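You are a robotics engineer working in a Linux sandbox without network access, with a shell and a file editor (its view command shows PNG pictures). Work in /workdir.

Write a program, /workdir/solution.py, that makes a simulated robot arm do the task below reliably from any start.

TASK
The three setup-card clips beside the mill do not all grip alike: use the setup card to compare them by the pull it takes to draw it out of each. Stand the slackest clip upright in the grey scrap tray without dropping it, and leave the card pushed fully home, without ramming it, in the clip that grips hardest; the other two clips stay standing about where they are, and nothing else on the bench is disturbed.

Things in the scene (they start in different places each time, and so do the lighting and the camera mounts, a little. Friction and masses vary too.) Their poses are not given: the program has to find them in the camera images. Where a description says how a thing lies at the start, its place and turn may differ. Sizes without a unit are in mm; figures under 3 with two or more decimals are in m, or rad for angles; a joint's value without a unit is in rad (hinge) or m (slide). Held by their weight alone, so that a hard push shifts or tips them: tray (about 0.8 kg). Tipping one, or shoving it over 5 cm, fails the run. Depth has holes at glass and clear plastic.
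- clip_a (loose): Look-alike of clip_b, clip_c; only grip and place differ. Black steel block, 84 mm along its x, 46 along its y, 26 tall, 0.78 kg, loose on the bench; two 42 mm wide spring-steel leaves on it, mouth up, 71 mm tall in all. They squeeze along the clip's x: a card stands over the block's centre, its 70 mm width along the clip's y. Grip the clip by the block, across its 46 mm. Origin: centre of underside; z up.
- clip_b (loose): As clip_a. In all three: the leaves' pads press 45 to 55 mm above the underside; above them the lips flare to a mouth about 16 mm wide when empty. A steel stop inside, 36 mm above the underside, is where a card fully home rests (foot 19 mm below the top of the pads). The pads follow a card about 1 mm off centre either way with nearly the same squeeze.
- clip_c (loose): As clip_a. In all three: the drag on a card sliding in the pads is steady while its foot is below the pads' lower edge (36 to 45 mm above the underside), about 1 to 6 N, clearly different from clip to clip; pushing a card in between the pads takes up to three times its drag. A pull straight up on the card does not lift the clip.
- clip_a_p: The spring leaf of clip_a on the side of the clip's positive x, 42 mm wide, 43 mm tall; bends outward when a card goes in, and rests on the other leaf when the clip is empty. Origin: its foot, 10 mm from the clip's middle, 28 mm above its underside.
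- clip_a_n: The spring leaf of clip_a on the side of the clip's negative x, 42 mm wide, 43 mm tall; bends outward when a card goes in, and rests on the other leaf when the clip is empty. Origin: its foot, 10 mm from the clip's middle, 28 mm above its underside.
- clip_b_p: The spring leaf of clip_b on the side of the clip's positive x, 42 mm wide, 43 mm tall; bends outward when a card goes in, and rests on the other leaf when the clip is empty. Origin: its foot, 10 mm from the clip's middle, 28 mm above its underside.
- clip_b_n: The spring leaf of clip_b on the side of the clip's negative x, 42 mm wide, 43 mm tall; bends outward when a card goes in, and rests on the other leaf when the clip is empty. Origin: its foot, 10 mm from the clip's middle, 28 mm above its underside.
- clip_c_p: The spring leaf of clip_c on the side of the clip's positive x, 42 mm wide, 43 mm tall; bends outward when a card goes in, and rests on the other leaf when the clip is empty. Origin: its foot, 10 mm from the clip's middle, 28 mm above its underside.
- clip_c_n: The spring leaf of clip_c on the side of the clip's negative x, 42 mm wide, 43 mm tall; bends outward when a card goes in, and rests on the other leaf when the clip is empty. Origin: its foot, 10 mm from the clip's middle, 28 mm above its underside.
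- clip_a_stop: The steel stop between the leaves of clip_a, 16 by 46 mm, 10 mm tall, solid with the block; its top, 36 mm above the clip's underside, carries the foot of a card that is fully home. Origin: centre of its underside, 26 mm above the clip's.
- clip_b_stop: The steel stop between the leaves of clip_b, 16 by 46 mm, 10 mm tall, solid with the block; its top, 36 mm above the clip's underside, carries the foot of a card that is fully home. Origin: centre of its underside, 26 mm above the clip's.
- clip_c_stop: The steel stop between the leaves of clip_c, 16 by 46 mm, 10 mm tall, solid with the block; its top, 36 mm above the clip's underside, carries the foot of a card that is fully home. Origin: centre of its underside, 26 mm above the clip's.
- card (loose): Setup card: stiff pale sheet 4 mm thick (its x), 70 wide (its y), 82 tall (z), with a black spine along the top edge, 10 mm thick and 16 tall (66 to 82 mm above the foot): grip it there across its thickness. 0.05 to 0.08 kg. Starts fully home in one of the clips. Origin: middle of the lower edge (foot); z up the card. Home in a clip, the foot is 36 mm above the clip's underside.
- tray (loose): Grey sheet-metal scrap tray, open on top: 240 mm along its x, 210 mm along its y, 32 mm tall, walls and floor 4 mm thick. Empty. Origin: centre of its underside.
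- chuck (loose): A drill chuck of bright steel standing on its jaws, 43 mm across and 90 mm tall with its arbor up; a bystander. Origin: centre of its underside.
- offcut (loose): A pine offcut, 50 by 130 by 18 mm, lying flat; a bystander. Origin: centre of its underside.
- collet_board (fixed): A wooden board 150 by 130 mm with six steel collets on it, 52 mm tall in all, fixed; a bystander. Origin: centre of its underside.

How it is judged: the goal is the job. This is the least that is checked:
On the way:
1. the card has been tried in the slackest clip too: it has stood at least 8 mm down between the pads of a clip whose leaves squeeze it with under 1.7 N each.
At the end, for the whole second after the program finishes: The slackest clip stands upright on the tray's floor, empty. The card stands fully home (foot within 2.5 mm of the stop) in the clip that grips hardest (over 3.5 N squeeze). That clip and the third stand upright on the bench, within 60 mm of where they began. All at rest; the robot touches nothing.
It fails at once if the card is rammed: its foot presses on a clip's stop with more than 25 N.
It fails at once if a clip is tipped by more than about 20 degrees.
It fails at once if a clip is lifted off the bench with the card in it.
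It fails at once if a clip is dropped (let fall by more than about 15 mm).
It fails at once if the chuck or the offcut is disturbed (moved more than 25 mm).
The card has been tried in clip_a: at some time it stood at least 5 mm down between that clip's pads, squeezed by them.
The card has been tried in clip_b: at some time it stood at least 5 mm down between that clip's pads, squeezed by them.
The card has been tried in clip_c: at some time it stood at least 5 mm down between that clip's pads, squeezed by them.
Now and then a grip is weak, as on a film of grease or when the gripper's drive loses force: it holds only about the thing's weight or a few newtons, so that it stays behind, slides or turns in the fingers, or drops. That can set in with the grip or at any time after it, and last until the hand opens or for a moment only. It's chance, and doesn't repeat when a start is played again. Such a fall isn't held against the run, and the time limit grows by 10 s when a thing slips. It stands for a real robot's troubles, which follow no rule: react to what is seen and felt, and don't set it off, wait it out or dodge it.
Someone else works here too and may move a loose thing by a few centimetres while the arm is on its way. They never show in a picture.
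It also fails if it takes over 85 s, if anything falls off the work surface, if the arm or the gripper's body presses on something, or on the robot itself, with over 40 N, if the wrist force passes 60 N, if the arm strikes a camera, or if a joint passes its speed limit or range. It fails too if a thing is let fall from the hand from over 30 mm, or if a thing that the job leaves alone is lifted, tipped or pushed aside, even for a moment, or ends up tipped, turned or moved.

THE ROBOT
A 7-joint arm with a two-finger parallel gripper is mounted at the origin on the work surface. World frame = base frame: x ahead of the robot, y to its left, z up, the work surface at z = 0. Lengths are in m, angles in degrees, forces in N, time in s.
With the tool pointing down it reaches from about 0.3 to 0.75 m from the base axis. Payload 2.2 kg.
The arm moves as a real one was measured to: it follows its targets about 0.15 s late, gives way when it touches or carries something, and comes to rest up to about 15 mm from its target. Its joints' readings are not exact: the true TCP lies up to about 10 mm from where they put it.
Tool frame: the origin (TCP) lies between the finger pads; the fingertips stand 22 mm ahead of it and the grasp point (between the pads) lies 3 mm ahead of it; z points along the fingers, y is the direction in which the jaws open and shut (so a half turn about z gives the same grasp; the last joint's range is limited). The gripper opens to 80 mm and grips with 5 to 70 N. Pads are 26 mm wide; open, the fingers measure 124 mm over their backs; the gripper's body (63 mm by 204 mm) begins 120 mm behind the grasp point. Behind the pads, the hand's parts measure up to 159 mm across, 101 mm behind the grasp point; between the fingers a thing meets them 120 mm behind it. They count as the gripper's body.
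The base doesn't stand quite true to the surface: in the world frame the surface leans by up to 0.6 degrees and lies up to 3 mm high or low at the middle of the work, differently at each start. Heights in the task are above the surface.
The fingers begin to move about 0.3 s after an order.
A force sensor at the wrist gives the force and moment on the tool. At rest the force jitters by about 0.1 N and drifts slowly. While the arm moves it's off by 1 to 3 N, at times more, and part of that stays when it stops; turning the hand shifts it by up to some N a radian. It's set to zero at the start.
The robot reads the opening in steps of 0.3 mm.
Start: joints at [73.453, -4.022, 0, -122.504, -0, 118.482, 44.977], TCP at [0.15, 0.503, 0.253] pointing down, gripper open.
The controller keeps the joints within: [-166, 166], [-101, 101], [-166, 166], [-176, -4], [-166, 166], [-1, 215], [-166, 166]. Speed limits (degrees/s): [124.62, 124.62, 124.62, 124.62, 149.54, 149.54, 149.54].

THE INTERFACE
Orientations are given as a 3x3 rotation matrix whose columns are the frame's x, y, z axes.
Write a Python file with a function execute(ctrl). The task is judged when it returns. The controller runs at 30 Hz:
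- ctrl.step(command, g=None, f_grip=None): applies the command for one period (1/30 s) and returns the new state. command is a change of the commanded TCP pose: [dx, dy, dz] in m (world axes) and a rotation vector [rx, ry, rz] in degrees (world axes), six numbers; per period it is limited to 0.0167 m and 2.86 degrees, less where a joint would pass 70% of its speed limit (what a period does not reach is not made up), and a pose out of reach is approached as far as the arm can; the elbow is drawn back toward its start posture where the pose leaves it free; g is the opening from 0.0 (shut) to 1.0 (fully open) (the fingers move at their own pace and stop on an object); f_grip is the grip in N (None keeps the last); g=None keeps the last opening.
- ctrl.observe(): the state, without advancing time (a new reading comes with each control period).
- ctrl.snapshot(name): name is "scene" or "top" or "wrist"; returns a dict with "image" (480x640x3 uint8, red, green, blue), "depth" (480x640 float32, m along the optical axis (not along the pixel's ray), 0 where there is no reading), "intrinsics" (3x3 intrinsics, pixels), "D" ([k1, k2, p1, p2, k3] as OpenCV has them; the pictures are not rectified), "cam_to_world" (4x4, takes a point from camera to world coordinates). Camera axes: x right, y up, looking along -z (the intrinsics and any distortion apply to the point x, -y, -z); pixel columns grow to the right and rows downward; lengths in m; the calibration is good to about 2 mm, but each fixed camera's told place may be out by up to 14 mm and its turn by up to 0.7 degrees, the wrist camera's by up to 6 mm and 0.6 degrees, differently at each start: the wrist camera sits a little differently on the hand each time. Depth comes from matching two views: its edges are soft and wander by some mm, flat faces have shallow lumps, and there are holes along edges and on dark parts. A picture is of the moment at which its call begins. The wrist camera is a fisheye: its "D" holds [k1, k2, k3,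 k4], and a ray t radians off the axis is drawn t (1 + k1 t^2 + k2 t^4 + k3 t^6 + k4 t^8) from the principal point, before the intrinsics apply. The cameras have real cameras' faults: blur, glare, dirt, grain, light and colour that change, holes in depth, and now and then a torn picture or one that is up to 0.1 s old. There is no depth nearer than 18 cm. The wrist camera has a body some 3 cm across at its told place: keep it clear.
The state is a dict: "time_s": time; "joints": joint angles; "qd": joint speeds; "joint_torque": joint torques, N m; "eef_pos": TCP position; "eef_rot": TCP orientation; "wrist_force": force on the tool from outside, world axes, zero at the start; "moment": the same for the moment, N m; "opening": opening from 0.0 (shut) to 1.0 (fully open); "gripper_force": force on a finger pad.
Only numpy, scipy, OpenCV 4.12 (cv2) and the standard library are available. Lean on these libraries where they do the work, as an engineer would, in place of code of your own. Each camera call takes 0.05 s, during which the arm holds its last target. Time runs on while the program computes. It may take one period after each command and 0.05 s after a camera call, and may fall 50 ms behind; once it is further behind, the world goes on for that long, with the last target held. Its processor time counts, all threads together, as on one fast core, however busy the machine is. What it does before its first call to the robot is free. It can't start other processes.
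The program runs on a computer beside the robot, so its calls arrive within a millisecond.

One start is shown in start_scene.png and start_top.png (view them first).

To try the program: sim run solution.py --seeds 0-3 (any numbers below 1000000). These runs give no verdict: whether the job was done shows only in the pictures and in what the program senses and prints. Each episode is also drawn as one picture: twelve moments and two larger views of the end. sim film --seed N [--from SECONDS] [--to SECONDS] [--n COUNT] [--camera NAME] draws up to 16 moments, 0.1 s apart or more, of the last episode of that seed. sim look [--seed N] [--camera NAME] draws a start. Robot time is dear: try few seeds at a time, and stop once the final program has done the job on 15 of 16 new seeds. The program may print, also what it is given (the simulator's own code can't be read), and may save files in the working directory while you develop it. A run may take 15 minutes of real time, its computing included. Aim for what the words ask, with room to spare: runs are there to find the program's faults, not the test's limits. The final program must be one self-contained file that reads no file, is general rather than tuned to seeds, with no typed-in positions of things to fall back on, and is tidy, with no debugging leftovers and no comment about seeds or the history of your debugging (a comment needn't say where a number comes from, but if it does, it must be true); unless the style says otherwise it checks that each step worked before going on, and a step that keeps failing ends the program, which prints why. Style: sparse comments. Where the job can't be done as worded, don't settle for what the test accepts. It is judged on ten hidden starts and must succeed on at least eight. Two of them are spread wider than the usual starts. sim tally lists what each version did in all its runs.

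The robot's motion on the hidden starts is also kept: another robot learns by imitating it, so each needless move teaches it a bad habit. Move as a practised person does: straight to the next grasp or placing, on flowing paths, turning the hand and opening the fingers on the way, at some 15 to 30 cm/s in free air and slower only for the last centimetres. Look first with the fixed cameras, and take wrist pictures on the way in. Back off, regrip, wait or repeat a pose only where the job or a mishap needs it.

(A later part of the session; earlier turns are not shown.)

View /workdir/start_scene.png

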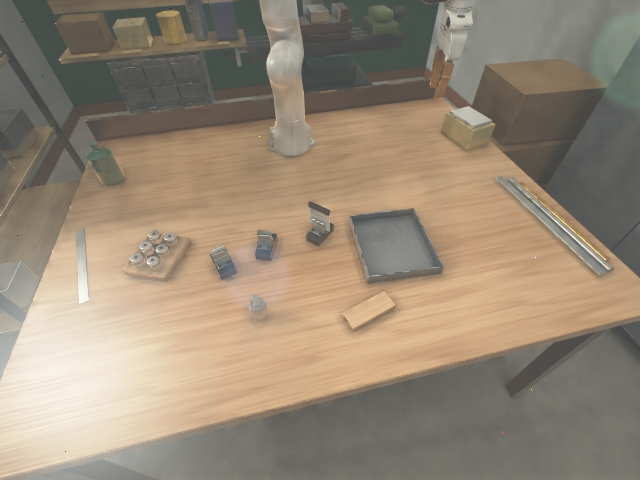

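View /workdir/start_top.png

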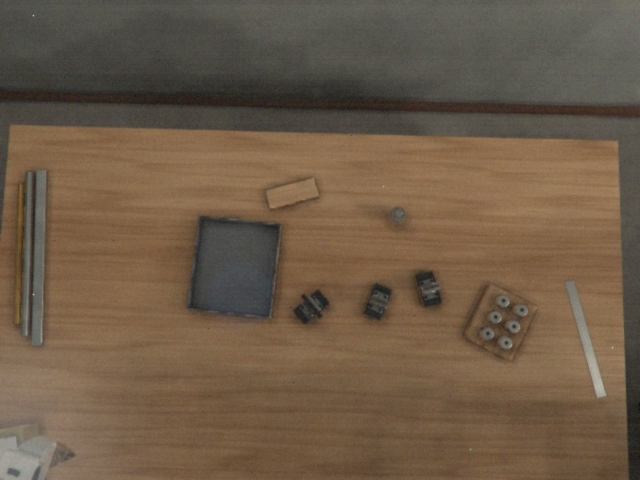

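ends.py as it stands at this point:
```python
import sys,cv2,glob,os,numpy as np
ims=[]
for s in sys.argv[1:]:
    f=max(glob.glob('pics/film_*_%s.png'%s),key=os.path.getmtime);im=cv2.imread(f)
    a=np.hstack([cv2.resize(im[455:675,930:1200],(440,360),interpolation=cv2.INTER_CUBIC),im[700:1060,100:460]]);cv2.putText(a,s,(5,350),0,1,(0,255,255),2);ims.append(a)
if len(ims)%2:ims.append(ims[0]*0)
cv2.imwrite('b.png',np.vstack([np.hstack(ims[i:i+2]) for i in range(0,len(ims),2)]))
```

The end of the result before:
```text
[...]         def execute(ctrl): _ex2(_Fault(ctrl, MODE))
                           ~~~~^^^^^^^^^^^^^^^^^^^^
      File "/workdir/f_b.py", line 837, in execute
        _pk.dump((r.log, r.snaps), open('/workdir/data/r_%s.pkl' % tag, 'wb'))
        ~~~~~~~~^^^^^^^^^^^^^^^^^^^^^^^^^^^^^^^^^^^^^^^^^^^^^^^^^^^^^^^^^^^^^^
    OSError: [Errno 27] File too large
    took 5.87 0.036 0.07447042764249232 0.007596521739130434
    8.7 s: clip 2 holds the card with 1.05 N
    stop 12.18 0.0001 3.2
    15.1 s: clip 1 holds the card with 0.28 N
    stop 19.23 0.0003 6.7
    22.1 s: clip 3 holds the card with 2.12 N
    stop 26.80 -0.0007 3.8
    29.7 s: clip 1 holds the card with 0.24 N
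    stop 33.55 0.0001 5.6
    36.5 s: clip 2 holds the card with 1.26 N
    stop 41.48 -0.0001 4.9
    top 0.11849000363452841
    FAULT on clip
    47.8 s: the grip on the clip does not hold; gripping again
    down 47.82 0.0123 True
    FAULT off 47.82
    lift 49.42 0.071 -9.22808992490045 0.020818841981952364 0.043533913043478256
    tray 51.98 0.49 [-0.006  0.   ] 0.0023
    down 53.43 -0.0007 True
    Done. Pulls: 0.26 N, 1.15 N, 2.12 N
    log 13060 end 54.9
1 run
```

```bash
cd /workdir; rm -f data/r_13060.pkl; sed -n '185,800p' solution.py
```

```text
            fit = least_squares(lambda p: A @ p - b, np.zeros(5), lambda p: A.copy(),
                                loss="soft_l1", f_scale=0.3, max_nfev=12)
            xy, yaw = xy + turn(yaw) @ fit.x[:2] / 1e3, yaw + fit.x[2] / 1e3 / BLOCK[0]
        return (xy, yaw) if np.median(np.abs(fit.fun)) < 0.6 else None


def mount_error(camera, shot, state):
    """Where the wrist camera shows the open fingertips, less where they are (tool frame); None if unclear."""
    points, valid = camera.cloud(shot, shot["cam_to_world"])
    points = (points[valid] - state["eef_pos"]) @ state["eef_rot"]
    points = points[(points[:, 2] < 0.04) & (np.abs(points[:, 0]) < 0.03) & (np.abs(points[:, 1]) < 0.06)]
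    left, right = points[points[:, 1] < 0], points[points[:, 1] > 0]
    if min(len(left), len(right)) < 12:
        return None
    faces = np.percentile(left[:, 1], 90), np.percentile(right[:, 1], 10)
    if abs(faces[1] - faces[0] - STROKE * state["opening"]) > 0.003:
        return None
    return np.clip([np.percentile(points[:, 0], 95) - 0.011, np.mean(faces), 0], -0.008, 0.008)


# ---------------------------------------------------------------- moving

# Link geometry (a, d, sine of the twist) and the arm's response, fitted to its logged motion.
LINKS = [(0, .333, 0), (0, 0, -1), (0, .316, 1), (.0825, 0, 1), (-.0825, .384, -1), (0, 0, 1), (.088, 0, 1)]
FLANGE = 0.107
JOINT_STIFFNESS, FLANGE_STIFFNESS = np.diag([40., 30, 50, 25, 35, 25, 10]), np.diag([750.] * 3 + [15.] * 3)
JOINT_DAMPING, FLANGE_DAMPING = np.diag([6.5, 6.7, 8.9, 6.3, 3.4, 1.5, 1.3]), np.diag([37.] * 3 + [2.] * 3)
FRICTION = np.array([1.14, 1.58, 0.76, 0.71, 0.87, 0.87, 0.33])
SAG = np.array([0, -1.6, 0, 0.7, 0, 0.2, 0])
INERTIA, ELBOW_RATE, DELAY = np.array([2, 2, 4]), 0.85, 0.1
MEAN_SPEED, MEAN_TURN_RATE = 0.2, 0.9
FEED_BLEND = 0.35
LAST_JOINT_RANGE = np.radians(148)


def jacobians(joints, tcp):
    """Geometric Jacobians at the TCP and at the flange."""
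    frame, axes, origins = np.eye(4), [], []
    for (a, d, sa), q in zip(LINKS, np.radians(joints)):
        ca, c, s = 1 - abs(sa), np.cos(q), np.sin(q)
        frame = frame @ [[c, -s, 0, a], [s * ca, c * ca, -sa, -d * sa], [s * sa, c * sa, ca, d * ca], [0, 0, 0, 1]]
        axes.append(frame[:3, 2])
        origins.append(frame[:3, 3])
    axes, origins = np.array(axes), np.array(origins)
    return [np.vstack([np.cross(axes, p - origins).T, axes.T]) for p in (tcp, origins[-1] + FLANGE * axes[-1])]


def pointing_down(yaw):
    c, s = unit(yaw)
    return np.array([[c, s, 0], [s, -c, 0], [0, 0, -1]])


def ease(u):
    """Share of a stroke done at a share u of its time: soft start and end, level speed between."""
    return u - 3 * np.sin(2 * np.pi * u) / (8 * np.pi) - np.sin(4 * np.pi * u) / (16 * np.pi)


class Arm:
    """Follows a path (x, y, z, yaw) made of overlapping strokes and a steady feed, tool down.

    Lag and joint friction are fed forward; feedback on the measured pose takes up the rest.
    """

    def __init__(self, ctrl):
        self.ctrl, self.state = ctrl, ctrl.observe()
        rot = self.state["eef_rot"]
        self.base = np.r_[self.pos, np.arctan2(rot[1, 0], rot[0, 0])]
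        self.base_time, self.strokes = self.time, []
        self.feed, self.feed_wanted = np.zeros(4), np.zeros(4)
        self.sent_pos, self.sent_rot = self.pos.copy(), pointing_down(self.base[3])
        self.trim, self.sliding = np.zeros(6), np.zeros(7)
        self.load = 0.0
        self.jaws, self.grip = 1.0, 0.0
        self.lifts = [0.0]
        self.empty_gap = None

    time = property(lambda self: self.state["time_s"])
    pos = property(lambda self: self.state["eef_pos"])
    gap = property(lambda self: self.state["opening"] * STROKE)
    goal = property(lambda self: self.base + self.feed * DT / FEED_BLEND + sum(step for _, _, step in self.strokes))
    weak = property(lambda self: self.state["gripper_force"] < 0.7 * self.grip)
    time_left = property(lambda self: max([start + span - self.time for start, span, _ in self.strokes] + [0]))

    def force(self, periods):
        """Mean upward force on the tool over the last periods."""
        return np.mean(self.lifts[-periods:])

    def path(self, t):
        return (self.base + self.feed * (t - self.base_time)
                + sum(step * ease(min(max((t - start) / span, 0), 1)) for start, span, step in self.strokes))

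    def twist(self, t0, t1):
        return np.insert((self.path(t1) - self.path(t0)) / (t1 - t0), 3, [0, 0])

    def shift(self, step, span, after=0.0):
        self.strokes.append((self.time + DELAY + after, span, np.array(step, float)))

    def move(self, xy=None, z=None, yaw=None, span=0.0):
        """Add a stroke that ends the path at the given place; returns the time it takes."""
        step = self.goal
        step = np.r_[step[:2] if xy is None else xy, step[2] if z is None else z,
                     step[3] if yaw is None else yaw] - step
        length = np.linalg.norm(step[:3])
        span = max(span, length / MEAN_SPEED, min(3 * np.sqrt(length), 1.5), abs(step[3]) / MEAN_TURN_RATE, 0.3)
        self.shift(step, span)
        return span

    def set_feed(self, upward):
        self.feed_wanted = np.array([0, 0, upward, 0])

    def halt(self):
        """Brake to a stop along the present course."""
        soon = self.time + DELAY
        self.feed = (self.path(soon + DT) - self.path(soon)) / DT
        self.base, self.base_time, self.strokes = self.path(soon) - self.feed * DELAY, self.time, []
        self.set_feed(0)

    def rest(self):
        """Stop at the height reached and leave off pressing."""
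        self.feed[2] = self.trim[2] = 0
        self.set_feed(0)
        self.strokes = [(start, span, step * [1, 1, 0, 1]) for start, span, step in self.strokes]
        self.base[2] = self.pos[2]

    def open(self, gap):
        self.jaws, self.empty_gap, self.load = gap / STROKE, None, 0.0

    def close(self, grip, width):
        """Grip a thing of the given width; from here on its loss raises Lost."""
        self.jaws, self.grip = 0.0, grip
        self.wait(1.2, lambda: self.gap < width + 0.002 and not self.weak)
        self.empty_gap = width - 0.006
        self.wait(0.06)
        if self.gap > width + 0.006:
            raise Lost

    def tick(self, hold=0.0):
        """One control period; hold is the pause that will follow it."""
        state = self.state = self.ctrl.observe()
        now = self.time
        self.base = self.base + self.feed * (now - self.base_time)
        self.base_time = now
        self.feed = self.feed + FEED_BLEND * (self.feed_wanted - self.feed)
        self.base = self.base + sum(step for start, span, step in self.strokes if start + span < now - DT)
        self.strokes = [s for s in self.strokes if s[0] + s[1] >= now - DT]

        soon = now + DELAY + hold / 2
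        here, ahead = self.path(now), self.path(soon)
        tilt = Rotation.from_matrix(pointing_down(here[3]) @ state["eef_rot"].T).as_rotvec()
        error = np.r_[here[:3] - self.pos, tilt]
        J, Jf = jacobians(state["joints"], self.pos)
        inverse = np.linalg.pinv(J)
        elbow = (np.eye(7) - inverse @ J)[:, 2] * -ELBOW_RATE * np.radians(state["joints"][2])
        speeds = inverse @ self.twist(soon, soon + 0.1) + elbow
        urge = speeds + 4 * inverse @ error
        self.sliding += (np.sign(urge) - self.sliding) * (1 - np.exp(-np.abs(urge) * DT / 0.0005))
        effort = INERTIA * (self.twist(soon, soon + DT) - self.twist(soon - DT, soon))[:3] / DT + [0, 0, self.load]
        torque = (SAG + FRICTION * self.sliding + J[:3].T @ effort
                  + (JOINT_DAMPING + Jf.T @ FLANGE_DAMPING @ Jf) @ speeds)
        limit = np.repeat([0.003, 0.01], 3)
        self.trim = np.clip(self.trim + 3.3 * DT * np.clip(error, -limit, limit), -7 * limit, 7 * limit)
        offset = (J @ np.linalg.solve(JOINT_STIFFNESS + Jf.T @ FLANGE_STIFFNESS @ Jf, torque) + self.trim
                  + 0.35 * error + 0.03 * (self.twist(now - 0.01, now + 0.01) - J @ np.radians(state["qd"])))

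        rot = Rotation.from_rotvec(offset[3:]).as_matrix() @ pointing_down(ahead[3])
        step = np.r_[ahead[:3] + offset[:3] - self.sent_pos, Rotation.from_matrix(rot @ self.sent_rot.T).as_rotvec()]
        step /= max(1, np.linalg.norm(step[:3]) / 0.0165, np.linalg.norm(step[3:]) / 0.049,
                    np.abs(inverse @ step).max() / 0.046)
        self.sent_pos = self.sent_pos + step[:3]
        self.sent_rot = Rotation.from_rotvec(step[3:]).as_matrix() @ self.sent_rot
        self.state = self.ctrl.step(np.r_[step[:3], np.degrees(step[3:])], self.jaws, self.grip or None)
        self.lifts.append(self.state["wrist_force"][2])
        if self.empty_gap and self.gap < self.empty_gap:
            raise Lost

    def wait(self, span, until=lambda: False):
        end = self.time + span
        while self.time < end and not until():
            self.tick()
        return until()

    def finish(self, early=0.0):
        self.wait(self.time_left - early)

    def yaw_range(self, xy):
        """The hand's turns that keep the last joint in range over a place."""
        return np.arctan2(xy[1], xy[0]) + np.pi / 4 + np.array([-LAST_JOINT_RANGE, LAST_JOINT_RANGE])

    def yaw_for(self, xy, yaw):
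        """Of the two hand turns that fit yaw, the nearer one within range."""
        yaw = self.goal[3] + half_turn(yaw - self.goal[3])
        low, high = self.yaw_range(xy)
        return yaw + np.pi * (int(yaw < low) - int(yaw > high))


# ---------------------------------------------------------------- the job

WORK_CENTRE = np.array([0.5, 0.0])
CARD_HOLD, CLIP_HOLD = 0.075, FINGERTIP + 0.008  # TCP above the foot of the card, of a clip
CARD_GRIP, CLIP_GRIP = 40, 60
CARD_GAP, CLIP_GAP = 0.03, 0.068
HOVER = 0.175  # TCP height of the empty hand in travel
CARD_CLEAR = 0.1  # height of the card's foot in travel
DRAW_SPEED = 0.011  # the force sensor's noise grows with speed
TOO_CLOSE = 0.2  # N between two pulls, below which they are repeated
HARDEST_DRAG, HARDEST_PUSH = 6, 18
TRIES = 4


@dataclass(eq=False)
class Clip:
    xy: np.ndarray
    yaw: float
    z: float = 0.0
    seen: bool = False
    pulls: list = field(default_factory=list)

    @property
    def pull(self):
        return np.mean(self.pulls)


class Job:
    def __init__(self, ctrl):
        self.ctrl = ctrl
        self.calibrate()
        self.survey()
        self.arm = Arm(ctrl)
        self.hold = CARD_HOLD
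        self.free_force = 0.0
        self.offsets = []

    # ---- looking

    def calibrate(self):
        for _ in range(TRIES):
            state, shot = self.ctrl.observe(), self.ctrl.snapshot("wrist")
            self.wrist = Camera(shot, 2)
            self.mount = mount_error(self.wrist, shot, state)
            if self.mount is not None:
                return
        print("The wrist camera does not show the fingertips; going by its told place")
        self.mount = np.zeros(3)

    def survey(self):
        for _ in range(TRIES):
            shot = self.ctrl.snapshot("top")
            view = View(Camera(shot, 1), shot, shot["cam_to_world"], WORK_CENTRE, 0.75)
            found = view.find(CLIP_SHAPE, WORK_CENTRE, (0.3, 0.5), count=3)
            tray_score, self.tray_xy, self.tray_yaw = view.find(TRAY_SHAPE, WORK_CENTRE, (0.3, 0.62))[0]
            card_points = [(view.heights_near(xy, 0.04) > 0.085).sum() for _, xy, _ in found]
            if found[-1][0] > 0.52 and tray_score > 0.42 and max(card_points) > 10:
                self.clips = [Clip(xy, yaw) for _, xy, yaw in found]
                self.holder = self.clips[np.argmax(card_points)]
                self.clutter = view.standing([clip.xy for clip in self.clips])
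                return
        raise Failure("the top camera does not show three clips, the card and the tray")

    def look(self, centre, radius=0.17):
        self.arm.tick(hold=0.05)
        shot = self.ctrl.snapshot("wrist")
        pose = np.array(shot["cam_to_world"])
        pose[:3, 3] -= self.arm.state["eef_rot"] @ self.mount
        return View(self.wrist, shot, pose, centre, radius)

    def spot(self, clip, reach, any_turn=False, rough=False):
        """Update a clip's place from a wrist picture (rough: by depth alone if need be); None if unseen."""
        view = self.look(clip.xy, reach + 0.11)
        score, xy, yaw = view.find(CLIP_SHAPE, clip.xy, reach, None if any_turn else clip.yaw, ceiling=0.08)[0]
        if score < 0.45 or any(np.linalg.norm(other.xy - xy) < 0.04 for other in self.clips if other is not clip):
            return None
        fitted = view.fit_block(xy, yaw) or ((xy, yaw) if rough else None)
        if fitted is None:
            return None
        if not clip.seen:
            self.register(clip, fitted[0] - clip.xy, view)
        clip.xy, clip.yaw = fitted
        return view

    def register(self, clip, offset, view):
        """Shift what only the top camera has seen by that camera's apparent error."""
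        clip.seen = True
        before = sum(self.offsets) / max(len(self.offsets), 1)
        self.offsets.append(before + offset)
        change = np.mean(self.offsets, axis=0) - before
        self.tray_xy, self.clutter = self.tray_xy + change, self.clutter + change
        for other in self.clips:
            if not other.seen:
                other.xy, other.z = other.xy + change, view.bench(clip.xy)

    def card_top(self, view, clip):
        """Height of the card's top edge if it stands in the clip, else None."""
        local = np.abs((view.xy - clip.xy) @ turn(clip.yaw))
        heights = view.height[(local[:, 0] < 0.012) & (local[:, 1] < 0.035)]
        heights = heights[(heights > 0.1) & (heights < 0.15)]
        return np.percentile(heights, 70) if len(heights) > 15 else None

    def approach(self, clip, across, hover, entry):
        """Travel to a clip and start down to the height entry(view), steering by wrist pictures."""
        arm, levels = self.arm, []
        arm.move(clip.xy, clip.z + hover, arm.yaw_for(clip.xy, clip.yaw + across))
        arm.finish(early=0.6)

        def steer(reach, rough=False):
            before = clip.xy
            view = self.spot(clip, reach, any_turn=rough, rough=rough)
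            if view is None:
                return None, np.inf
            levels.append(view.bench(clip.xy))
            clip.z = np.median(levels[-3:])
            arm.move(clip.xy, yaw=arm.goal[3] + half_turn(clip.yaw + across - arm.goal[3]), span=0.4)
            return view, np.linalg.norm(clip.xy - before)

        for attempt in range(3 * TRIES):
            view, change = steer(0.066) if attempt < TRIES + 1 else steer(0.085, rough=True)
            if change < 0.006 and arm.time_left < 0.55:
                break
            arm.wait(0.08)
            arm.finish(early=0.45)
        else:
            raise Failure("a clip is not to be seen where it stood")
        arm.move(z=clip.z + entry(view), span=0.8)
        arm.wait(0.3)
        for _ in range(TRIES):
            if steer(0.03)[1] < 0.0015 and len(levels) > 2:
                break
            arm.wait(0.06)
        return view

    # ---- the card

    def take_card(self, clip):
        """Grip the card where it stands in the clip, and leave it fully home."""
        arm = self.arm
        arm.open(CARD_GAP)
        foot = STOP

        def entry(view):
            nonlocal foot
            foot = self.card_foot(view, clip)
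            return foot + CARD_HOLD + 0.02

        self.approach(clip, np.pi / 2, HOVER + 0.01, entry)
        arm.move(z=clip.z + foot + CARD_HOLD, span=0.6)
        arm.finish(early=0.35)
        arm.close(CARD_GRIP, SPINE)
        self.hold = arm.pos[2] - clip.z - foot
        if foot > STOP:
            self.seat(clip, sure=False, entered=foot < PADS_TOP - 0.003)

    def card_foot(self, view, clip):
        for _ in range(TRIES):
            top = self.card_top(view, clip)
            if top is not None:
                return top - CARD_TALL if top - CARD_TALL > STOP + 0.003 else STOP
            view = self.look(clip.xy)
        raise Failure("the card does not stand in the clip; a fallen card cannot be put back")

    def regrip(self, clip, highest_foot):
        """Take a new grip on the card in the clip, the fingers staying close around it."""
        arm = self.arm
        print(f"{arm.time:.1f} s: the grip on the card does not hold; gripping again")
        arm.rest()
        arm.open(SPINE + 0.008)
        arm.wait(0.8, lambda: arm.gap > SPINE + 0.003)
        arm.move(z=clip.z + CARD_HOLD + STOP + 0.6 * np.clip(highest_foot - STOP, 0, 0.022))
        arm.finish(early=0.25)
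        arm.close(CARD_GRIP, SPINE)
        self.hold = CARD_HOLD

    def press(self, clip, sure, entered):
        """Feed the card down; True if it met something firm, False if the fingers slid.

        sure: the card's height in the fingers is known. entered: its foot is between the pads.
        """
        arm = self.arm
        drag = max(clip.pulls, default=HARDEST_DRAG)
        firm = drag + 4 if entered else min(3 * drag + 5, HARDEST_PUSH)
        sliding = None
        while True:
            foot = arm.pos[2] - clip.z - self.hold
            force = arm.force(2) - self.free_force
            if sliding is None and foot < STOP + 0.007:
                sliding = min(arm.force(6) - self.free_force, HARDEST_DRAG)
            if force > firm or (sure and abs(foot - STOP) < 0.002 and force > sliding + 3.5):
                return True
            if foot < STOP - (0.005 if sure else 0.012) or (arm.weak and foot < PADS_TOP):
                return False
            arm.set_feed(-(0.028 if sure and foot > STOP + 0.008 else 0.012) * (1 - force / (HARDEST_PUSH + 3)))
            arm.tick()

    def seat(self, clip, sure=True, entered=False):
        """Push the card home; returns how far it had slid out of the fingers, as far as that shows."""
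        arm = self.arm
        for _ in range(TRIES):
            if not self.press(clip, sure, entered):
                self.regrip(clip, PADS_TOP + 0.003)
                sure = False
                continue
            arm.rest()
            hold = arm.pos[2] - clip.z - STOP
            if hold > CARD_HOLD + 0.03:
                print(f"{arm.time:.1f} s: the card has missed the clip's mouth")
                arm.move(z=clip.z + self.hold + CARD_CLEAR)
                self.approach(clip, np.pi / 2, self.hold + CARD_CLEAR, lambda view: self.hold + LIPS)
                continue
            slid, self.hold = (hold - self.hold) * sure, hold
            if hold > CARD_HOLD + 0.015 or arm.weak:
                self.regrip(clip, STOP)
            return slid
        raise Failure("the card does not go home in a clip")

    def draw(self, clip):
        """Draw the card out slowly and note the pull: the force in the pads less that clear of them."""
        arm = self.arm
        for _ in range(TRIES):
            start, rise, lift = arm.pos[2], [0.0], [0.0]
            arm.set_feed(DRAW_SPEED)
            while rise[-1] < 0.031 and not arm.weak:
                arm.tick()
                rise.append(arm.pos[2] - start)
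                lift.append(arm.force(1))
            arm.set_feed(0)
            if not arm.weak:
                rise, lift = np.array(rise), np.array(lift)
                self.free_force = lift[rise > PADS_TOP - STOP + 0.003].mean()
                clip.pulls.append(self.free_force - lift[(rise > 0.0015) & (rise < PADS_TOP - STOP - 0.002)].mean())
                print(f"{arm.time:.1f} s: clip {self.clips.index(clip) + 1} holds the card with {clip.pulls[-1]:.2f} N")
                return
            if rise[-1] > PADS_TOP - STOP - 0.003:
                self.seat(clip)
                continue
            self.regrip(clip, STOP + rise[-1])
            if rise[-1] > 0.001:
                self.seat(clip, sure=False, entered=True)
        raise Failure("the grip on the card keeps failing")

    def to_try(self):
        """The clips whose pull is unknown, or too close to another's to tell."""
        unknown = [clip for clip in self.clips if not clip.pulls]
        return unknown or [a for a in self.clips for b in self.clips
                           if a is not b and len(a.pulls) < 2 and abs(a.pull - b.pull) < TOO_CLOSE]

    def nearest(self, clips):
        return min(clips, key=lambda clip: np.linalg.norm(clip.xy - self.arm.pos[:2]))

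    def next_clip(self):
        return self.nearest(self.to_try()) if self.to_try() else max(self.clips, key=lambda clip: clip.pull)

    def pass_card_on(self):
        """Draw the card from its clip and seat it in the next."""
        arm, source = self.arm, self.holder
        self.draw(source)
        try:
            target = self.next_clip()
            if target is not source:
                arm.move(z=source.z + self.hold + CARD_CLEAR)
                arm.wait(0.2)
                self.approach(target, np.pi / 2, self.hold + CARD_CLEAR, lambda view: self.hold + LIPS)
                arm.finish(early=0.25)
        except Lost:
            source.pulls.pop()
            raise
        self.holder = target
        if self.seat(target) > 0.0025:
            print(f"{arm.time:.1f} s: the card has slid in the fingers; its last pull does not count")
            source.pulls.pop()

    def compare(self):
        arm = self.arm
        for _ in range(TRIES):
            try:
                self.take_card(self.holder)
                while self.to_try() or self.holder is not self.next_clip():
                    if arm.time > 70:
                        raise Failure("the clips could not be ranked in time")
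                    self.pass_card_on()
            except Lost:
                print(f"{arm.time:.1f} s: the card has left the fingers")
                arm.halt()
                self.holder = self.nearest(self.clips)
                self.let_go(CARD_GAP, self.holder.z + HOVER + 0.01)
                arm.finish(early=0.2)
                continue
            self.let_go(CLIP_GAP, self.holder.z + HOVER)
            arm.wait(1, lambda: arm.pos[2] > self.holder.z + 0.136)
            top = self.card_top(self.look(self.holder.xy), self.holder)
            if top is None or top < STOP + CARD_TALL + 0.003:
                return
            print(f"{arm.time:.1f} s: the card stands too high")
        raise Failure("the card cannot be brought home")

    def let_go(self, gap, z):
        arm = self.arm
        loose = min(arm.gap + 0.005, gap - 0.002)
        arm.open(gap)
        arm.wait(0.8, lambda: arm.gap > loose)
        arm.move(z=z)

    # ---- the slackest clip

    def route(self, start, end, obstacles):
        """The least sideways bow that takes a low clip past all obstacles; None if there is none."""
        side = unit(np.arctan2(*(end - start)[::-1]) + np.pi / 2)
        u = np.linspace(0, 1, 41)[:, None]
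        room = np.minimum(cdist([start, end], obstacles).min(0) - 0.004, 0.085)
        for bow in sorted(np.arange(-10, 11) * 0.02, key=abs):
            path = start + (end - start) * ease(u) + side * bow * ease(1 - np.abs(2 * u - 1))
            reach = np.linalg.norm(path, axis=1)
            within_reach = reach.min() > min(0.31, reach[0] - 0.005) and reach.max() < 0.73
            if within_reach and (cdist(path, obstacles) > room).all():
                return side * bow
        return None

    def drop_point(self):
        reach = np.linalg.norm(self.tray_xy)
        return self.tray_xy * (1 - np.clip(reach - 0.68, 0, 0.035) / reach)

    def reach_for_clip(self, clip):
        """Bring the open fingers down around the block; returns the places of the tall things about."""
        arm = self.arm
        arm.open(CLIP_GAP)
        view = self.approach(clip, 0, HOVER, lambda view: CLIP_HOLD + 0.04)
        around = View(self.wrist, view.shot, view.pose, clip.xy, 0.35).standing([clip.xy])
        arm.move(z=clip.z + CLIP_HOLD, span=0.9)
        self.free_force = arm.force(10)
        if arm.wait(arm.time_left - 0.25, lambda: arm.force(2) - self.free_force > 9):
            arm.rest()
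            raise Lost
        others = [other.xy + 0.045 * unit(angle)
                  for other in self.clips if other is not clip for angle in np.linspace(0, 2 * np.pi, 17)]
        return np.vstack([self.clutter, around, others])

    def lift_clip(self, clip, height):
        """Grip the block and return half way up, once its weight is felt."""
        arm, low = self.arm, clip.z + CLIP_HOLD

        def slips():
            light = arm.force(4) - self.free_force > -0.5 * CLIP_WEIGHT
            return arm.weak or (light and arm.pos[2] > low + 0.01)

        for _ in range(TRIES):
            arm.close(CLIP_GRIP, 2 * BLOCK[1])
            arm.load = CLIP_WEIGHT
            if not arm.wait(arm.move(z=low + height) / 2, slips):
                return
            print(f"{arm.time:.1f} s: the grip on the clip does not hold; gripping again")
            arm.halt()
            self.set_down(low)
            self.let_go(CLIP_GAP, low)
            arm.finish(early=0.25)
        raise Failure("the grip on the clip keeps failing")

    def carry_clip(self, clip):
        """Carry the clip to the tray, as low as the things on the way allow."""
        arm, obstacles = self.arm, self.reach_for_clip(clip)
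        start, end = arm.goal, self.drop_point()
        bow = self.route(start[:2], end, obstacles)
        self.lift_clip(clip, LIPS if bow is not None else STOP + CARD_TALL + 0.025)
        bow = np.zeros(2) if bow is None else bow
        span = arm.move(end, yaw=np.clip(start[3], *arm.yaw_range(end)),
                        span=np.hypot(np.linalg.norm(end - start[:2]), 2 * np.linalg.norm(bow)) / MEAN_SPEED)
        arm.shift(np.r_[bow, 0, 0], span / 2)
        arm.shift(np.r_[-bow, 0, 0], span / 2, after=span / 2)
        arm.finish(early=0.6)
        for _ in range(TRIES):
            view = self.look(self.tray_xy, 0.3)
            score, xy, yaw = view.find(TRAY_SHAPE, self.tray_xy, 0.07, self.tray_yaw, ceiling=0.045)[0]
            if score > 0.2:
                self.tray_xy, self.tray_yaw = xy, yaw
                break
            arm.wait(0.1)
        else:
            print(f"{arm.time:.1f} s: no clear view of the tray; going by the top camera")
        arm.move(self.drop_point(), span=0.5)
        arm.wait(2, lambda: np.linalg.norm(arm.pos[:2] - arm.goal[:2]) < 0.035)
        self.set_down(view.bench(self.tray_xy) + TRAY_FLOOR + CLIP_HOLD)

    def set_down(self, z):
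        """Lower the hand until what it carries is borne from below, at about the height z."""
        arm = self.arm

        def borne():
            return arm.force(2) - self.free_force > -0.3 * CLIP_WEIGHT and arm.pos[2] < z + 0.025

        if arm.goal[2] > z + 0.012:
            arm.move(z=z + 0.012)
            arm.wait(arm.time_left - 0.2, borne)
        arm.set_feed(-0.025)
        landed = arm.wait(2.5, lambda: borne() or arm.pos[2] < z - 0.012)
        arm.rest()
        if not landed:
            raise Failure("the clip does not come down")

    def in_tray(self, clip):
        return (np.abs((clip.xy - self.tray_xy) @ turn(self.tray_yaw)) < TRAY - 0.02).all()

    def scrap(self, clip):
        arm = self.arm
        for _ in range(TRIES):
            try:
                self.carry_clip(clip)
                height, reach = 0.13, 0.03
            except Lost:
                print(f"{arm.time:.1f} s: the clip is not in the fingers; looking for it")
                arm.halt()
                height, reach = HOVER, 0.09
            clip.xy, clip.yaw = arm.pos[:2], arm.goal[3]
            self.let_go(CLIP_GAP, clip.z + height)
            arm.finish(early=0.15)
            if not any(self.spot(clip, reach, any_turn=True, rough=True) for _ in range(TRIES)):
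                raise Failure("the clip is not to be seen standing upright")
            if self.in_tray(clip):
                arm.finish()
                return
        raise Failure("the clip does not get into the tray")
```

```bash
cd /workdir; sim run solution.py --seeds 100-107 | grep -v 'drawn\|printed'; python3 ends.py 100 101 102 103 104 105 106 107
```

View /workdir/b.png

```text
seed 100: ran (33.98 s, 0.22 s of it while the program computed)
  peaks (forces smoothed over 0.04 s; joint_speed as a share of its limit): {'wrist_N': 9.37, 'joint_speed': 0.35}
    7.5 s: clip 3 holds the card with 0.93 N
    13.7 s: clip 1 holds the card with 0.38 N
    21.5 s: clip 2 holds the card with 1.80 N
    Done. Pulls: 0.38 N, 1.80 N, 0.93 N
seed 101: ran (36.38 s, 0.21 s of it while the program computed)
  peaks (forces smoothed over 0.04 s; joint_speed as a share of its limit): {'wrist_N': 9.44, 'joint_speed': 0.57}
    8.7 s: clip 3 holds the card with 0.87 N
    15.5 s: clip 1 holds the card with 2.06 N
    22.5 s: clip 2 holds the card with 0.64 N
    Done. Pulls: 2.06 N, 0.64 N, 0.87 N
seed 102: ran (34.55 s, 0.2 s of it while the program computed)
  peaks (forces smoothed over 0.04 s; joint_speed as a share of its limit): {'wrist_N': 9.45, 'joint_speed': 0.57}; upsets: ['clip_a was moved 26 mm at 2.8 s']
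    8.3 s: clip 2 holds the card with 0.69 N
    15.4 s: clip 1 holds the card with 0.28 N
    22.4 s: clip 3 holds the card with 1.95 N
    Done. Pulls: 0.28 N, 0.69 N, 1.95 N
seed 103: ran (36.37 s, 0.2 s of it while the program computed)
  peaks (forces smoothed over 0.04 s; joint_speed as a share of its limit): {'wrist_N': 9.43, 'joint_speed': 0.37}; upsets: ['clip_a was moved 18 mm at 2.3 s']
    7.5 s: clip 2 holds the card with 0.96 N
    14.3 s: clip 1 holds the card with 2.05 N
    21.4 s: clip 3 holds the card with 0.33 N
    Done. Pulls: 2.05 N, 0.96 N, 0.33 N
seed 104: ran (33.17 s, 0.17 s of it while the program computed)
  peaks (forces smoothed over 0.04 s; joint_speed as a share of its limit): {'wrist_N': 9.48, 'joint_speed': 0.39}
    7.7 s: clip 3 holds the card with 1.07 N
    14.0 s: clip 2 holds the card with 0.38 N
    20.9 s: clip 1 holds the card with 1.93 N
    Done. Pulls: 1.93 N, 0.38 N, 1.07 N
seed 105: ran (34.68 s, 0.18 s of it while the program computed)
  peaks (forces smoothed over 0.04 s; joint_speed as a share of its limit): {'wrist_N': 9.54, 'joint_speed': 0.57}; upsets: ['clip_a was moved 29 mm at 9.1 s']
    7.2 s: clip 3 holds the card with 1.21 N
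    15.5 s: clip 1 holds the card with 0.45 N
    22.1 s: clip 2 holds the card with 2.15 N
    Done. Pulls: 0.45 N, 2.15 N, 1.21 N
seed 106: ran (39.22 s, 0.2 s of it while the program computed)
  peaks (forces smoothed over 0.04 s; joint_speed as a share of its limit): {'wrist_N': 9.5, 'joint_speed': 0.44}
    5.0 s: the grip on the card does not hold; gripping again
    9.0 s: clip 1 holds the card with 0.85 N
    16.1 s: clip 3 holds the card with 2.04 N
    23.8 s: clip 2 holds the card with 0.55 N
    Done. Pulls: 0.85 N, 0.55 N, 2.04 N
seed 107: ran (34.31 s, 0.21 s of it while the program computed)
  peaks (forces smoothed over 0.04 s; joint_speed as a share of its limit): {'wrist_N': 9.56, 'joint_speed': 0.48}
    8.4 s: clip 3 holds the card with 1.03 N
    15.3 s: clip 1 holds the card with 1.84 N
    21.5 s: clip 2 holds the card with 0.43 N
    Done. Pulls: 1.84 N, 0.43 N, 1.03 N
8 run
```

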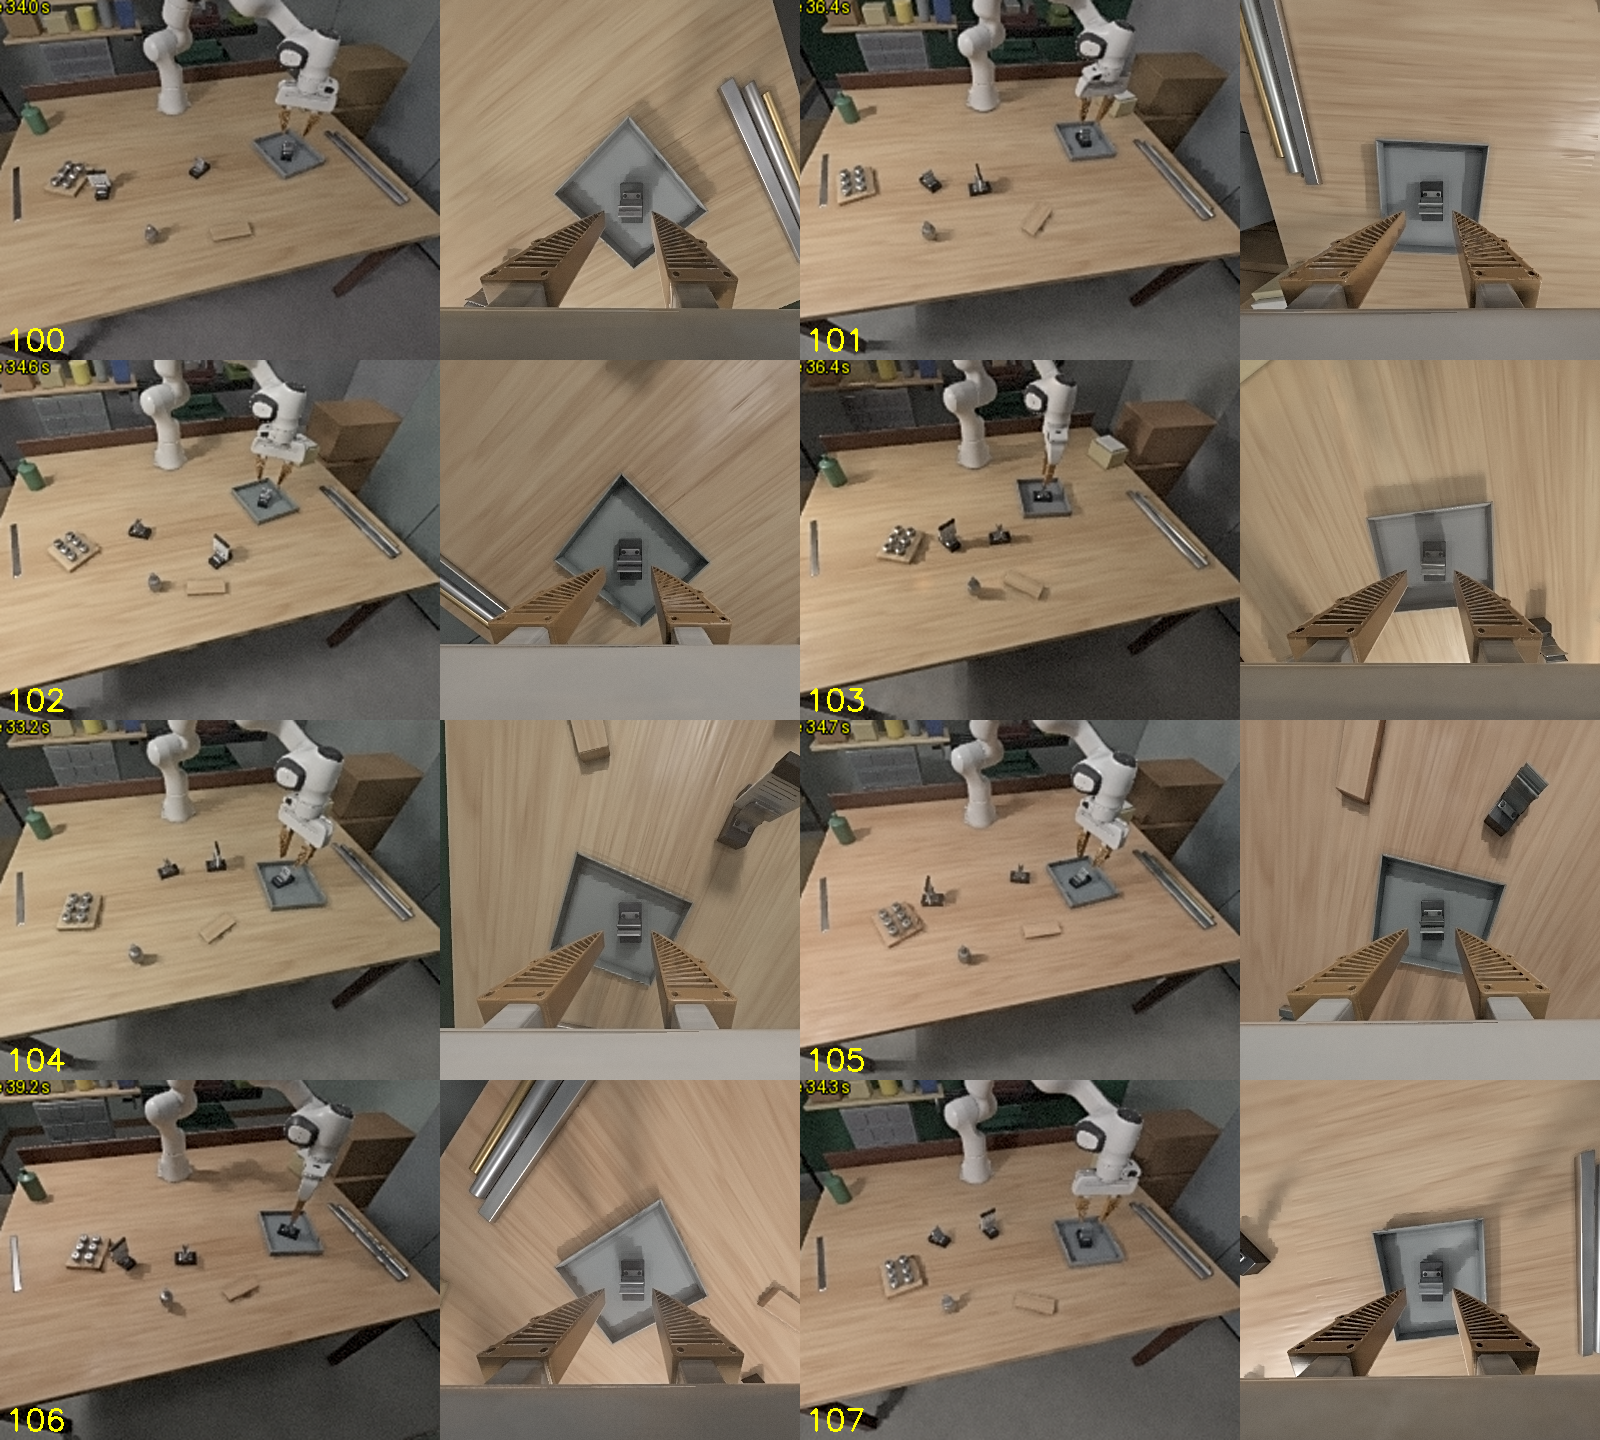

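```bash
cd /workdir; sim run solution.py --seeds 108-115 | grep -v 'drawn\|printed'; python3 ends.py 108 109 110 111 112 113 114 115; sim tally | tail -8; grep -n 'DBG\|seed' solution.py
```

View /workdir/b.png

```text
seed 108: ran (35.63 s, 0.2 s of it while the program computed)
  peaks (forces smoothed over 0.04 s; joint_speed as a share of its limit): {'wrist_N': 9.4, 'joint_speed': 0.55}; upsets: ['clip_a was moved 27 mm at 3.0 s']
    8.7 s: clip 3 holds the card with 0.85 N
    15.3 s: clip 2 holds the card with 2.01 N
    21.9 s: clip 1 holds the card with 0.37 N
    Done. Pulls: 0.37 N, 2.01 N, 0.85 N
seed 109: ran (35.03 s, 0.2 s of it while the program computed)
  peaks (forces smoothed over 0.04 s; joint_speed as a share of its limit): {'wrist_N': 9.54, 'joint_speed': 0.34}
    7.7 s: clip 3 holds the card with 1.16 N
    14.2 s: clip 2 holds the card with 1.98 N
    21.2 s: clip 1 holds the card with 0.61 N
    Done. Pulls: 0.61 N, 1.98 N, 1.16 N
seed 110: ran (36.09 s, 0.21 s of it while the program computed)
  peaks (forces smoothed over 0.04 s; joint_speed as a share of its limit): {'wrist_N': 9.57, 'joint_speed': 0.39}
    7.3 s: clip 1 holds the card with 1.20 N
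    14.3 s: clip 3 holds the card with 1.97 N
    21.5 s: clip 2 holds the card with 0.53 N
    Done. Pulls: 1.20 N, 0.53 N, 1.97 N
seed 111: ran (37.09 s, 0.21 s of it while the program computed)
  peaks (forces smoothed over 0.04 s; joint_speed as a share of its limit): {'wrist_N': 9.54, 'joint_speed': 0.32}
    8.4 s: clip 3 holds the card with 0.84 N
    15.2 s: clip 2 holds the card with 1.78 N
    22.5 s: clip 1 holds the card with 0.27 N
    Done. Pulls: 0.27 N, 1.78 N, 0.84 N
seed 112: ran (35.48 s, 0.18 s of it while the program computed)
  peaks (forces smoothed over 0.04 s; joint_speed as a share of its limit): {'wrist_N': 9.51, 'joint_speed': 0.43}
    7.5 s: clip 3 holds the card with 1.20 N
    13.9 s: clip 1 holds the card with 2.13 N
    20.4 s: clip 2 holds the card with 0.46 N
    Done. Pulls: 2.13 N, 0.46 N, 1.20 N
seed 113: ran (35.32 s, 0.23 s of it while the program computed)
  peaks (forces smoothed over 0.04 s; joint_speed as a share of its limit): {'wrist_N': 9.53, 'joint_speed': 0.58}
    8.9 s: clip 3 holds the card with 1.07 N
    16.2 s: clip 1 holds the card with 0.36 N
    23.1 s: clip 2 holds the card with 1.88 N
    Done. Pulls: 0.36 N, 1.88 N, 1.07 N
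seed 114: ran (34.61 s, 0.23 s of it while the program computed)
  peaks (forces smoothed over 0.04 s; joint_speed as a share of its limit): {'wrist_N': 9.48, 'joint_speed': 0.46}
    7.5 s: clip 2 holds the card with 0.88 N
    14.3 s: clip 1 holds the card with 0.41 N
    21.1 s: clip 3 holds the card with 1.86 N
    Done. Pulls: 0.41 N, 0.88 N, 1.86 N
seed 115: ran (34.13 s, 0.18 s of it while the program computed)
  peaks (forces smoothed over 0.04 s; joint_speed as a share of its limit): {'wrist_N': 9.48, 'joint_speed': 0.57}
    8.3 s: clip 3 holds the card with 1.04 N
    16.0 s: clip 2 holds the card with 0.42 N
    23.0 s: clip 1 holds the card with 1.88 N
    Done. Pulls: 1.88 N, 0.42 N, 1.04 N
8 run
version 8, f_stay.py: 1 runs, on seeds 20; peak wrist force 11 N, highest fall 0 mm, largest shift of a thing to be left alone 0 mm
version 9, f_moment.py: 1 runs, on seeds 21; peak wrist force 11 N, highest fall 0 mm, largest shift of a thing to be left alone 0 mm
version 10, f_push.py: 1 runs, on seeds 22; peak wrist force 20 N, highest fall 0 mm, largest shift of a thing to be left alone 0 mm
version 11, f_felt_push.py: 1 runs, on seeds 23; peak wrist force 20 N, highest fall 0 mm, largest shift of a thing to be left alone 0 mm
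version 12, f_clip.py: 1 runs, on seeds 24; peak wrist force 10 N, highest fall 0 mm, largest shift of a thing to be left alone 0 mm
version 13, f_a.py: 1 runs, on seeds 25; peak wrist force 19 N, highest fall 0 mm, largest shift of a thing to be left alone 0 mm
version 14, f_b.py: 1 runs, on seeds 26; peak wrist force 10 N, highest fall 0 mm, largest shift of a thing to be left alone 0 mm
version 15, solution.py as it stands: 16 runs, on seeds 100-115; peak wrist force 10 N, highest fall 0 mm, largest shift of a thing to be left alone 0 mm
```

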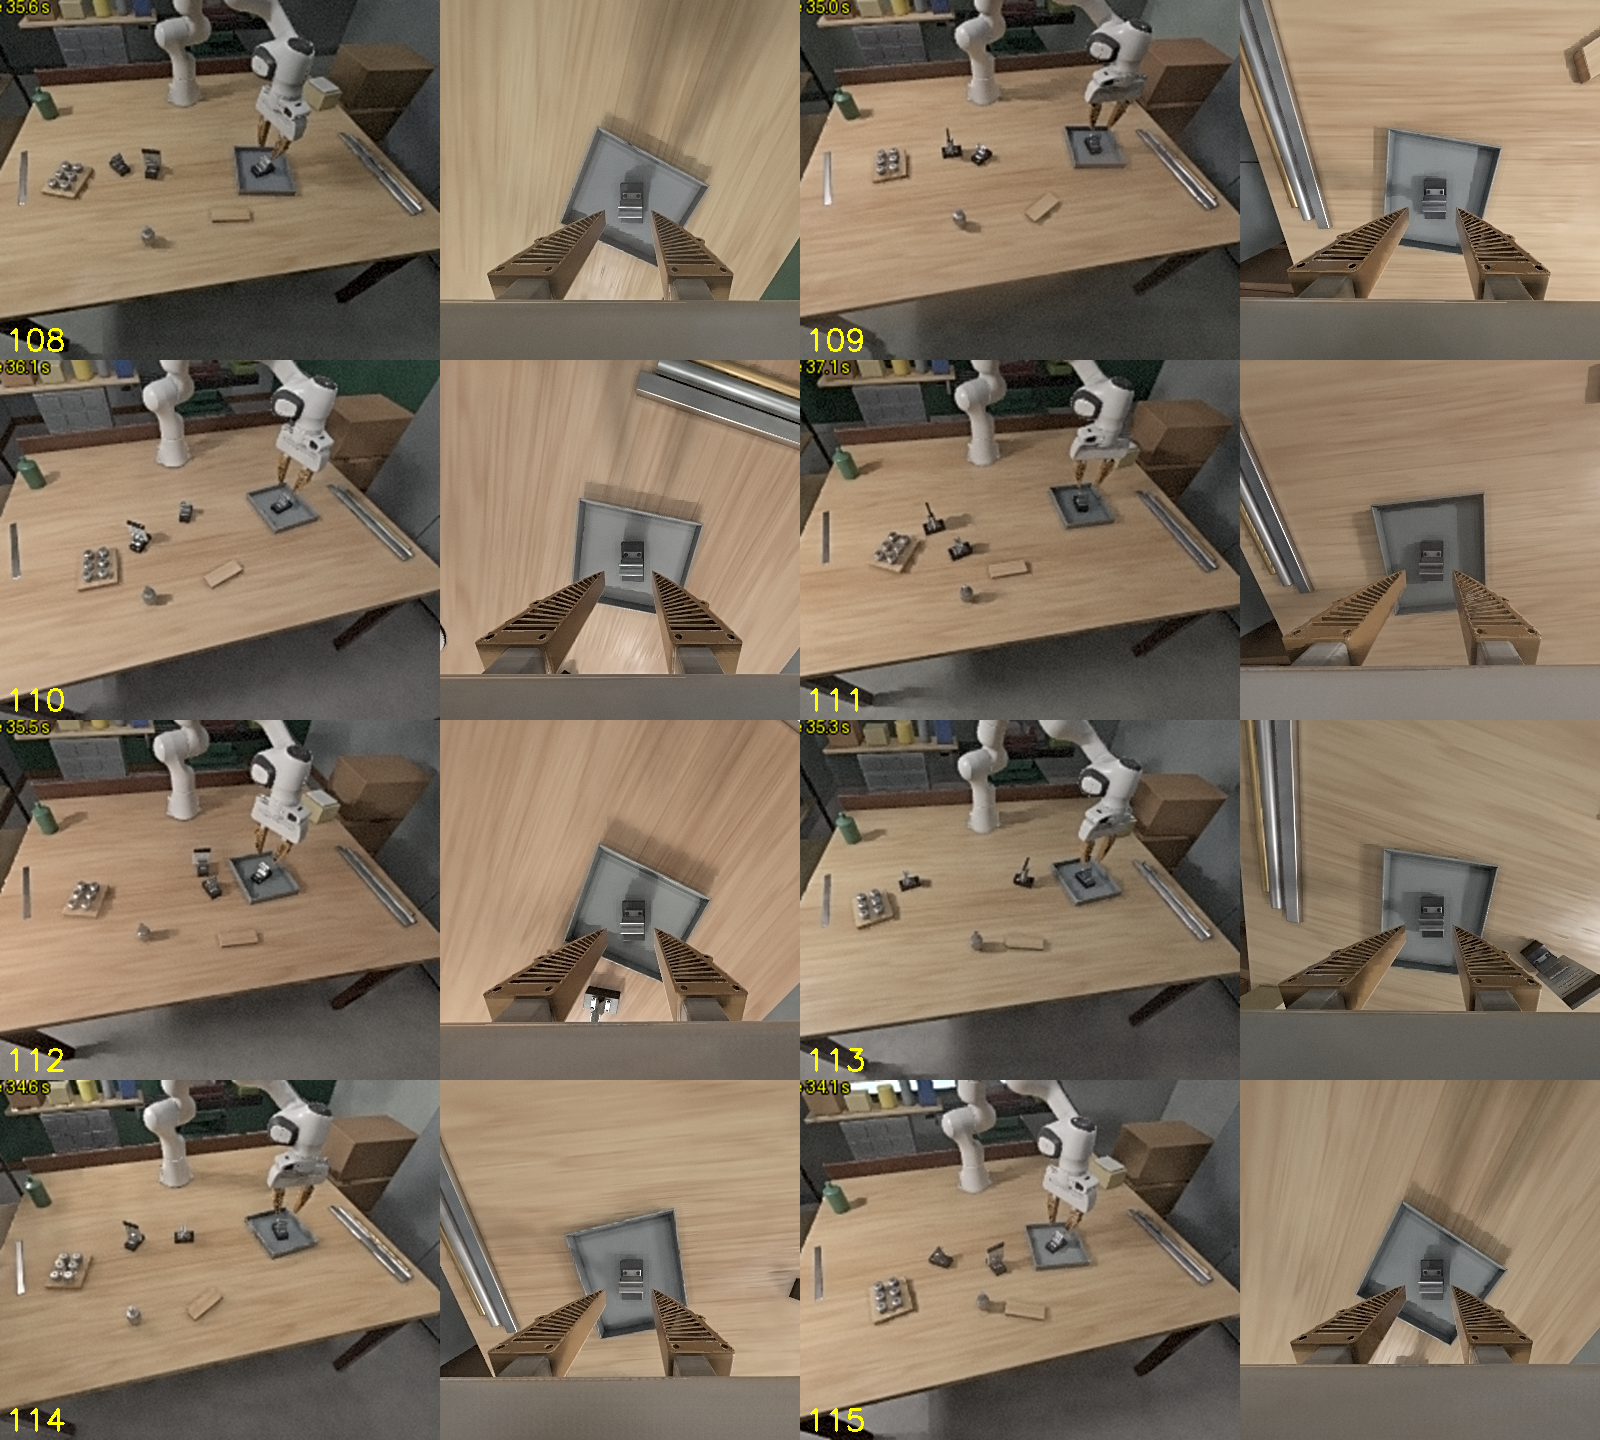

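```bash
cd /workdir; sim tally
```

```text
versions 1-3: 11 runs
version 4, dev.py: 4 runs, on seeds 0-3; peak wrist force 21 N, highest fall 0 mm, largest shift of a thing to be left alone 0 mm
version 5, probe3.py: 2 runs, on seeds 4-5; peak wrist force 1 N, highest fall 0 mm, largest shift of a thing to be left alone 0 mm
version 6, dev.py: 4 runs, on seeds 2-5; peak wrist force 10 N, highest fall 0 mm, largest shift of a thing to be left alone 0 mm
version 7, dev.py: 8 runs, on seeds 6-13; peak wrist force 20 N, highest fall 0 mm, largest shift of a thing to be left alone 0 mm
version 8, f_stay.py: 1 runs, on seeds 20; peak wrist force 11 N, highest fall 0 mm, largest shift of a thing to be left alone 0 mm
version 9, f_moment.py: 1 runs, on seeds 21; peak wrist force 11 N, highest fall 0 mm, largest shift of a thing to be left alone 0 mm
version 10, f_push.py: 1 runs, on seeds 22; peak wrist force 20 N, highest fall 0 mm, largest shift of a thing to be left alone 0 mm
version 11, f_felt_push.py: 1 runs, on seeds 23; peak wrist force 20 N, highest fall 0 mm, largest shift of a thing to be left alone 0 mm
version 12, f_clip.py: 1 runs, on seeds 24; peak wrist force 10 N, highest fall 0 mm, largest shift of a thing to be left alone 0 mm
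version 13, f_a.py: 1 runs, on seeds 25; peak wrist force 19 N, highest fall 0 mm, largest shift of a thing to be left alone 0 mm
version 14, f_b.py: 1 runs, on seeds 26; peak wrist force 10 N, highest fall 0 mm, largest shift of a thing to be left alone 0 mm
version 15, solution.py as it stands: 16 runs, on seeds 100-115; peak wrist force 10 N, highest fall 0 mm, largest shift of a thing to be left alone 0 mm
```

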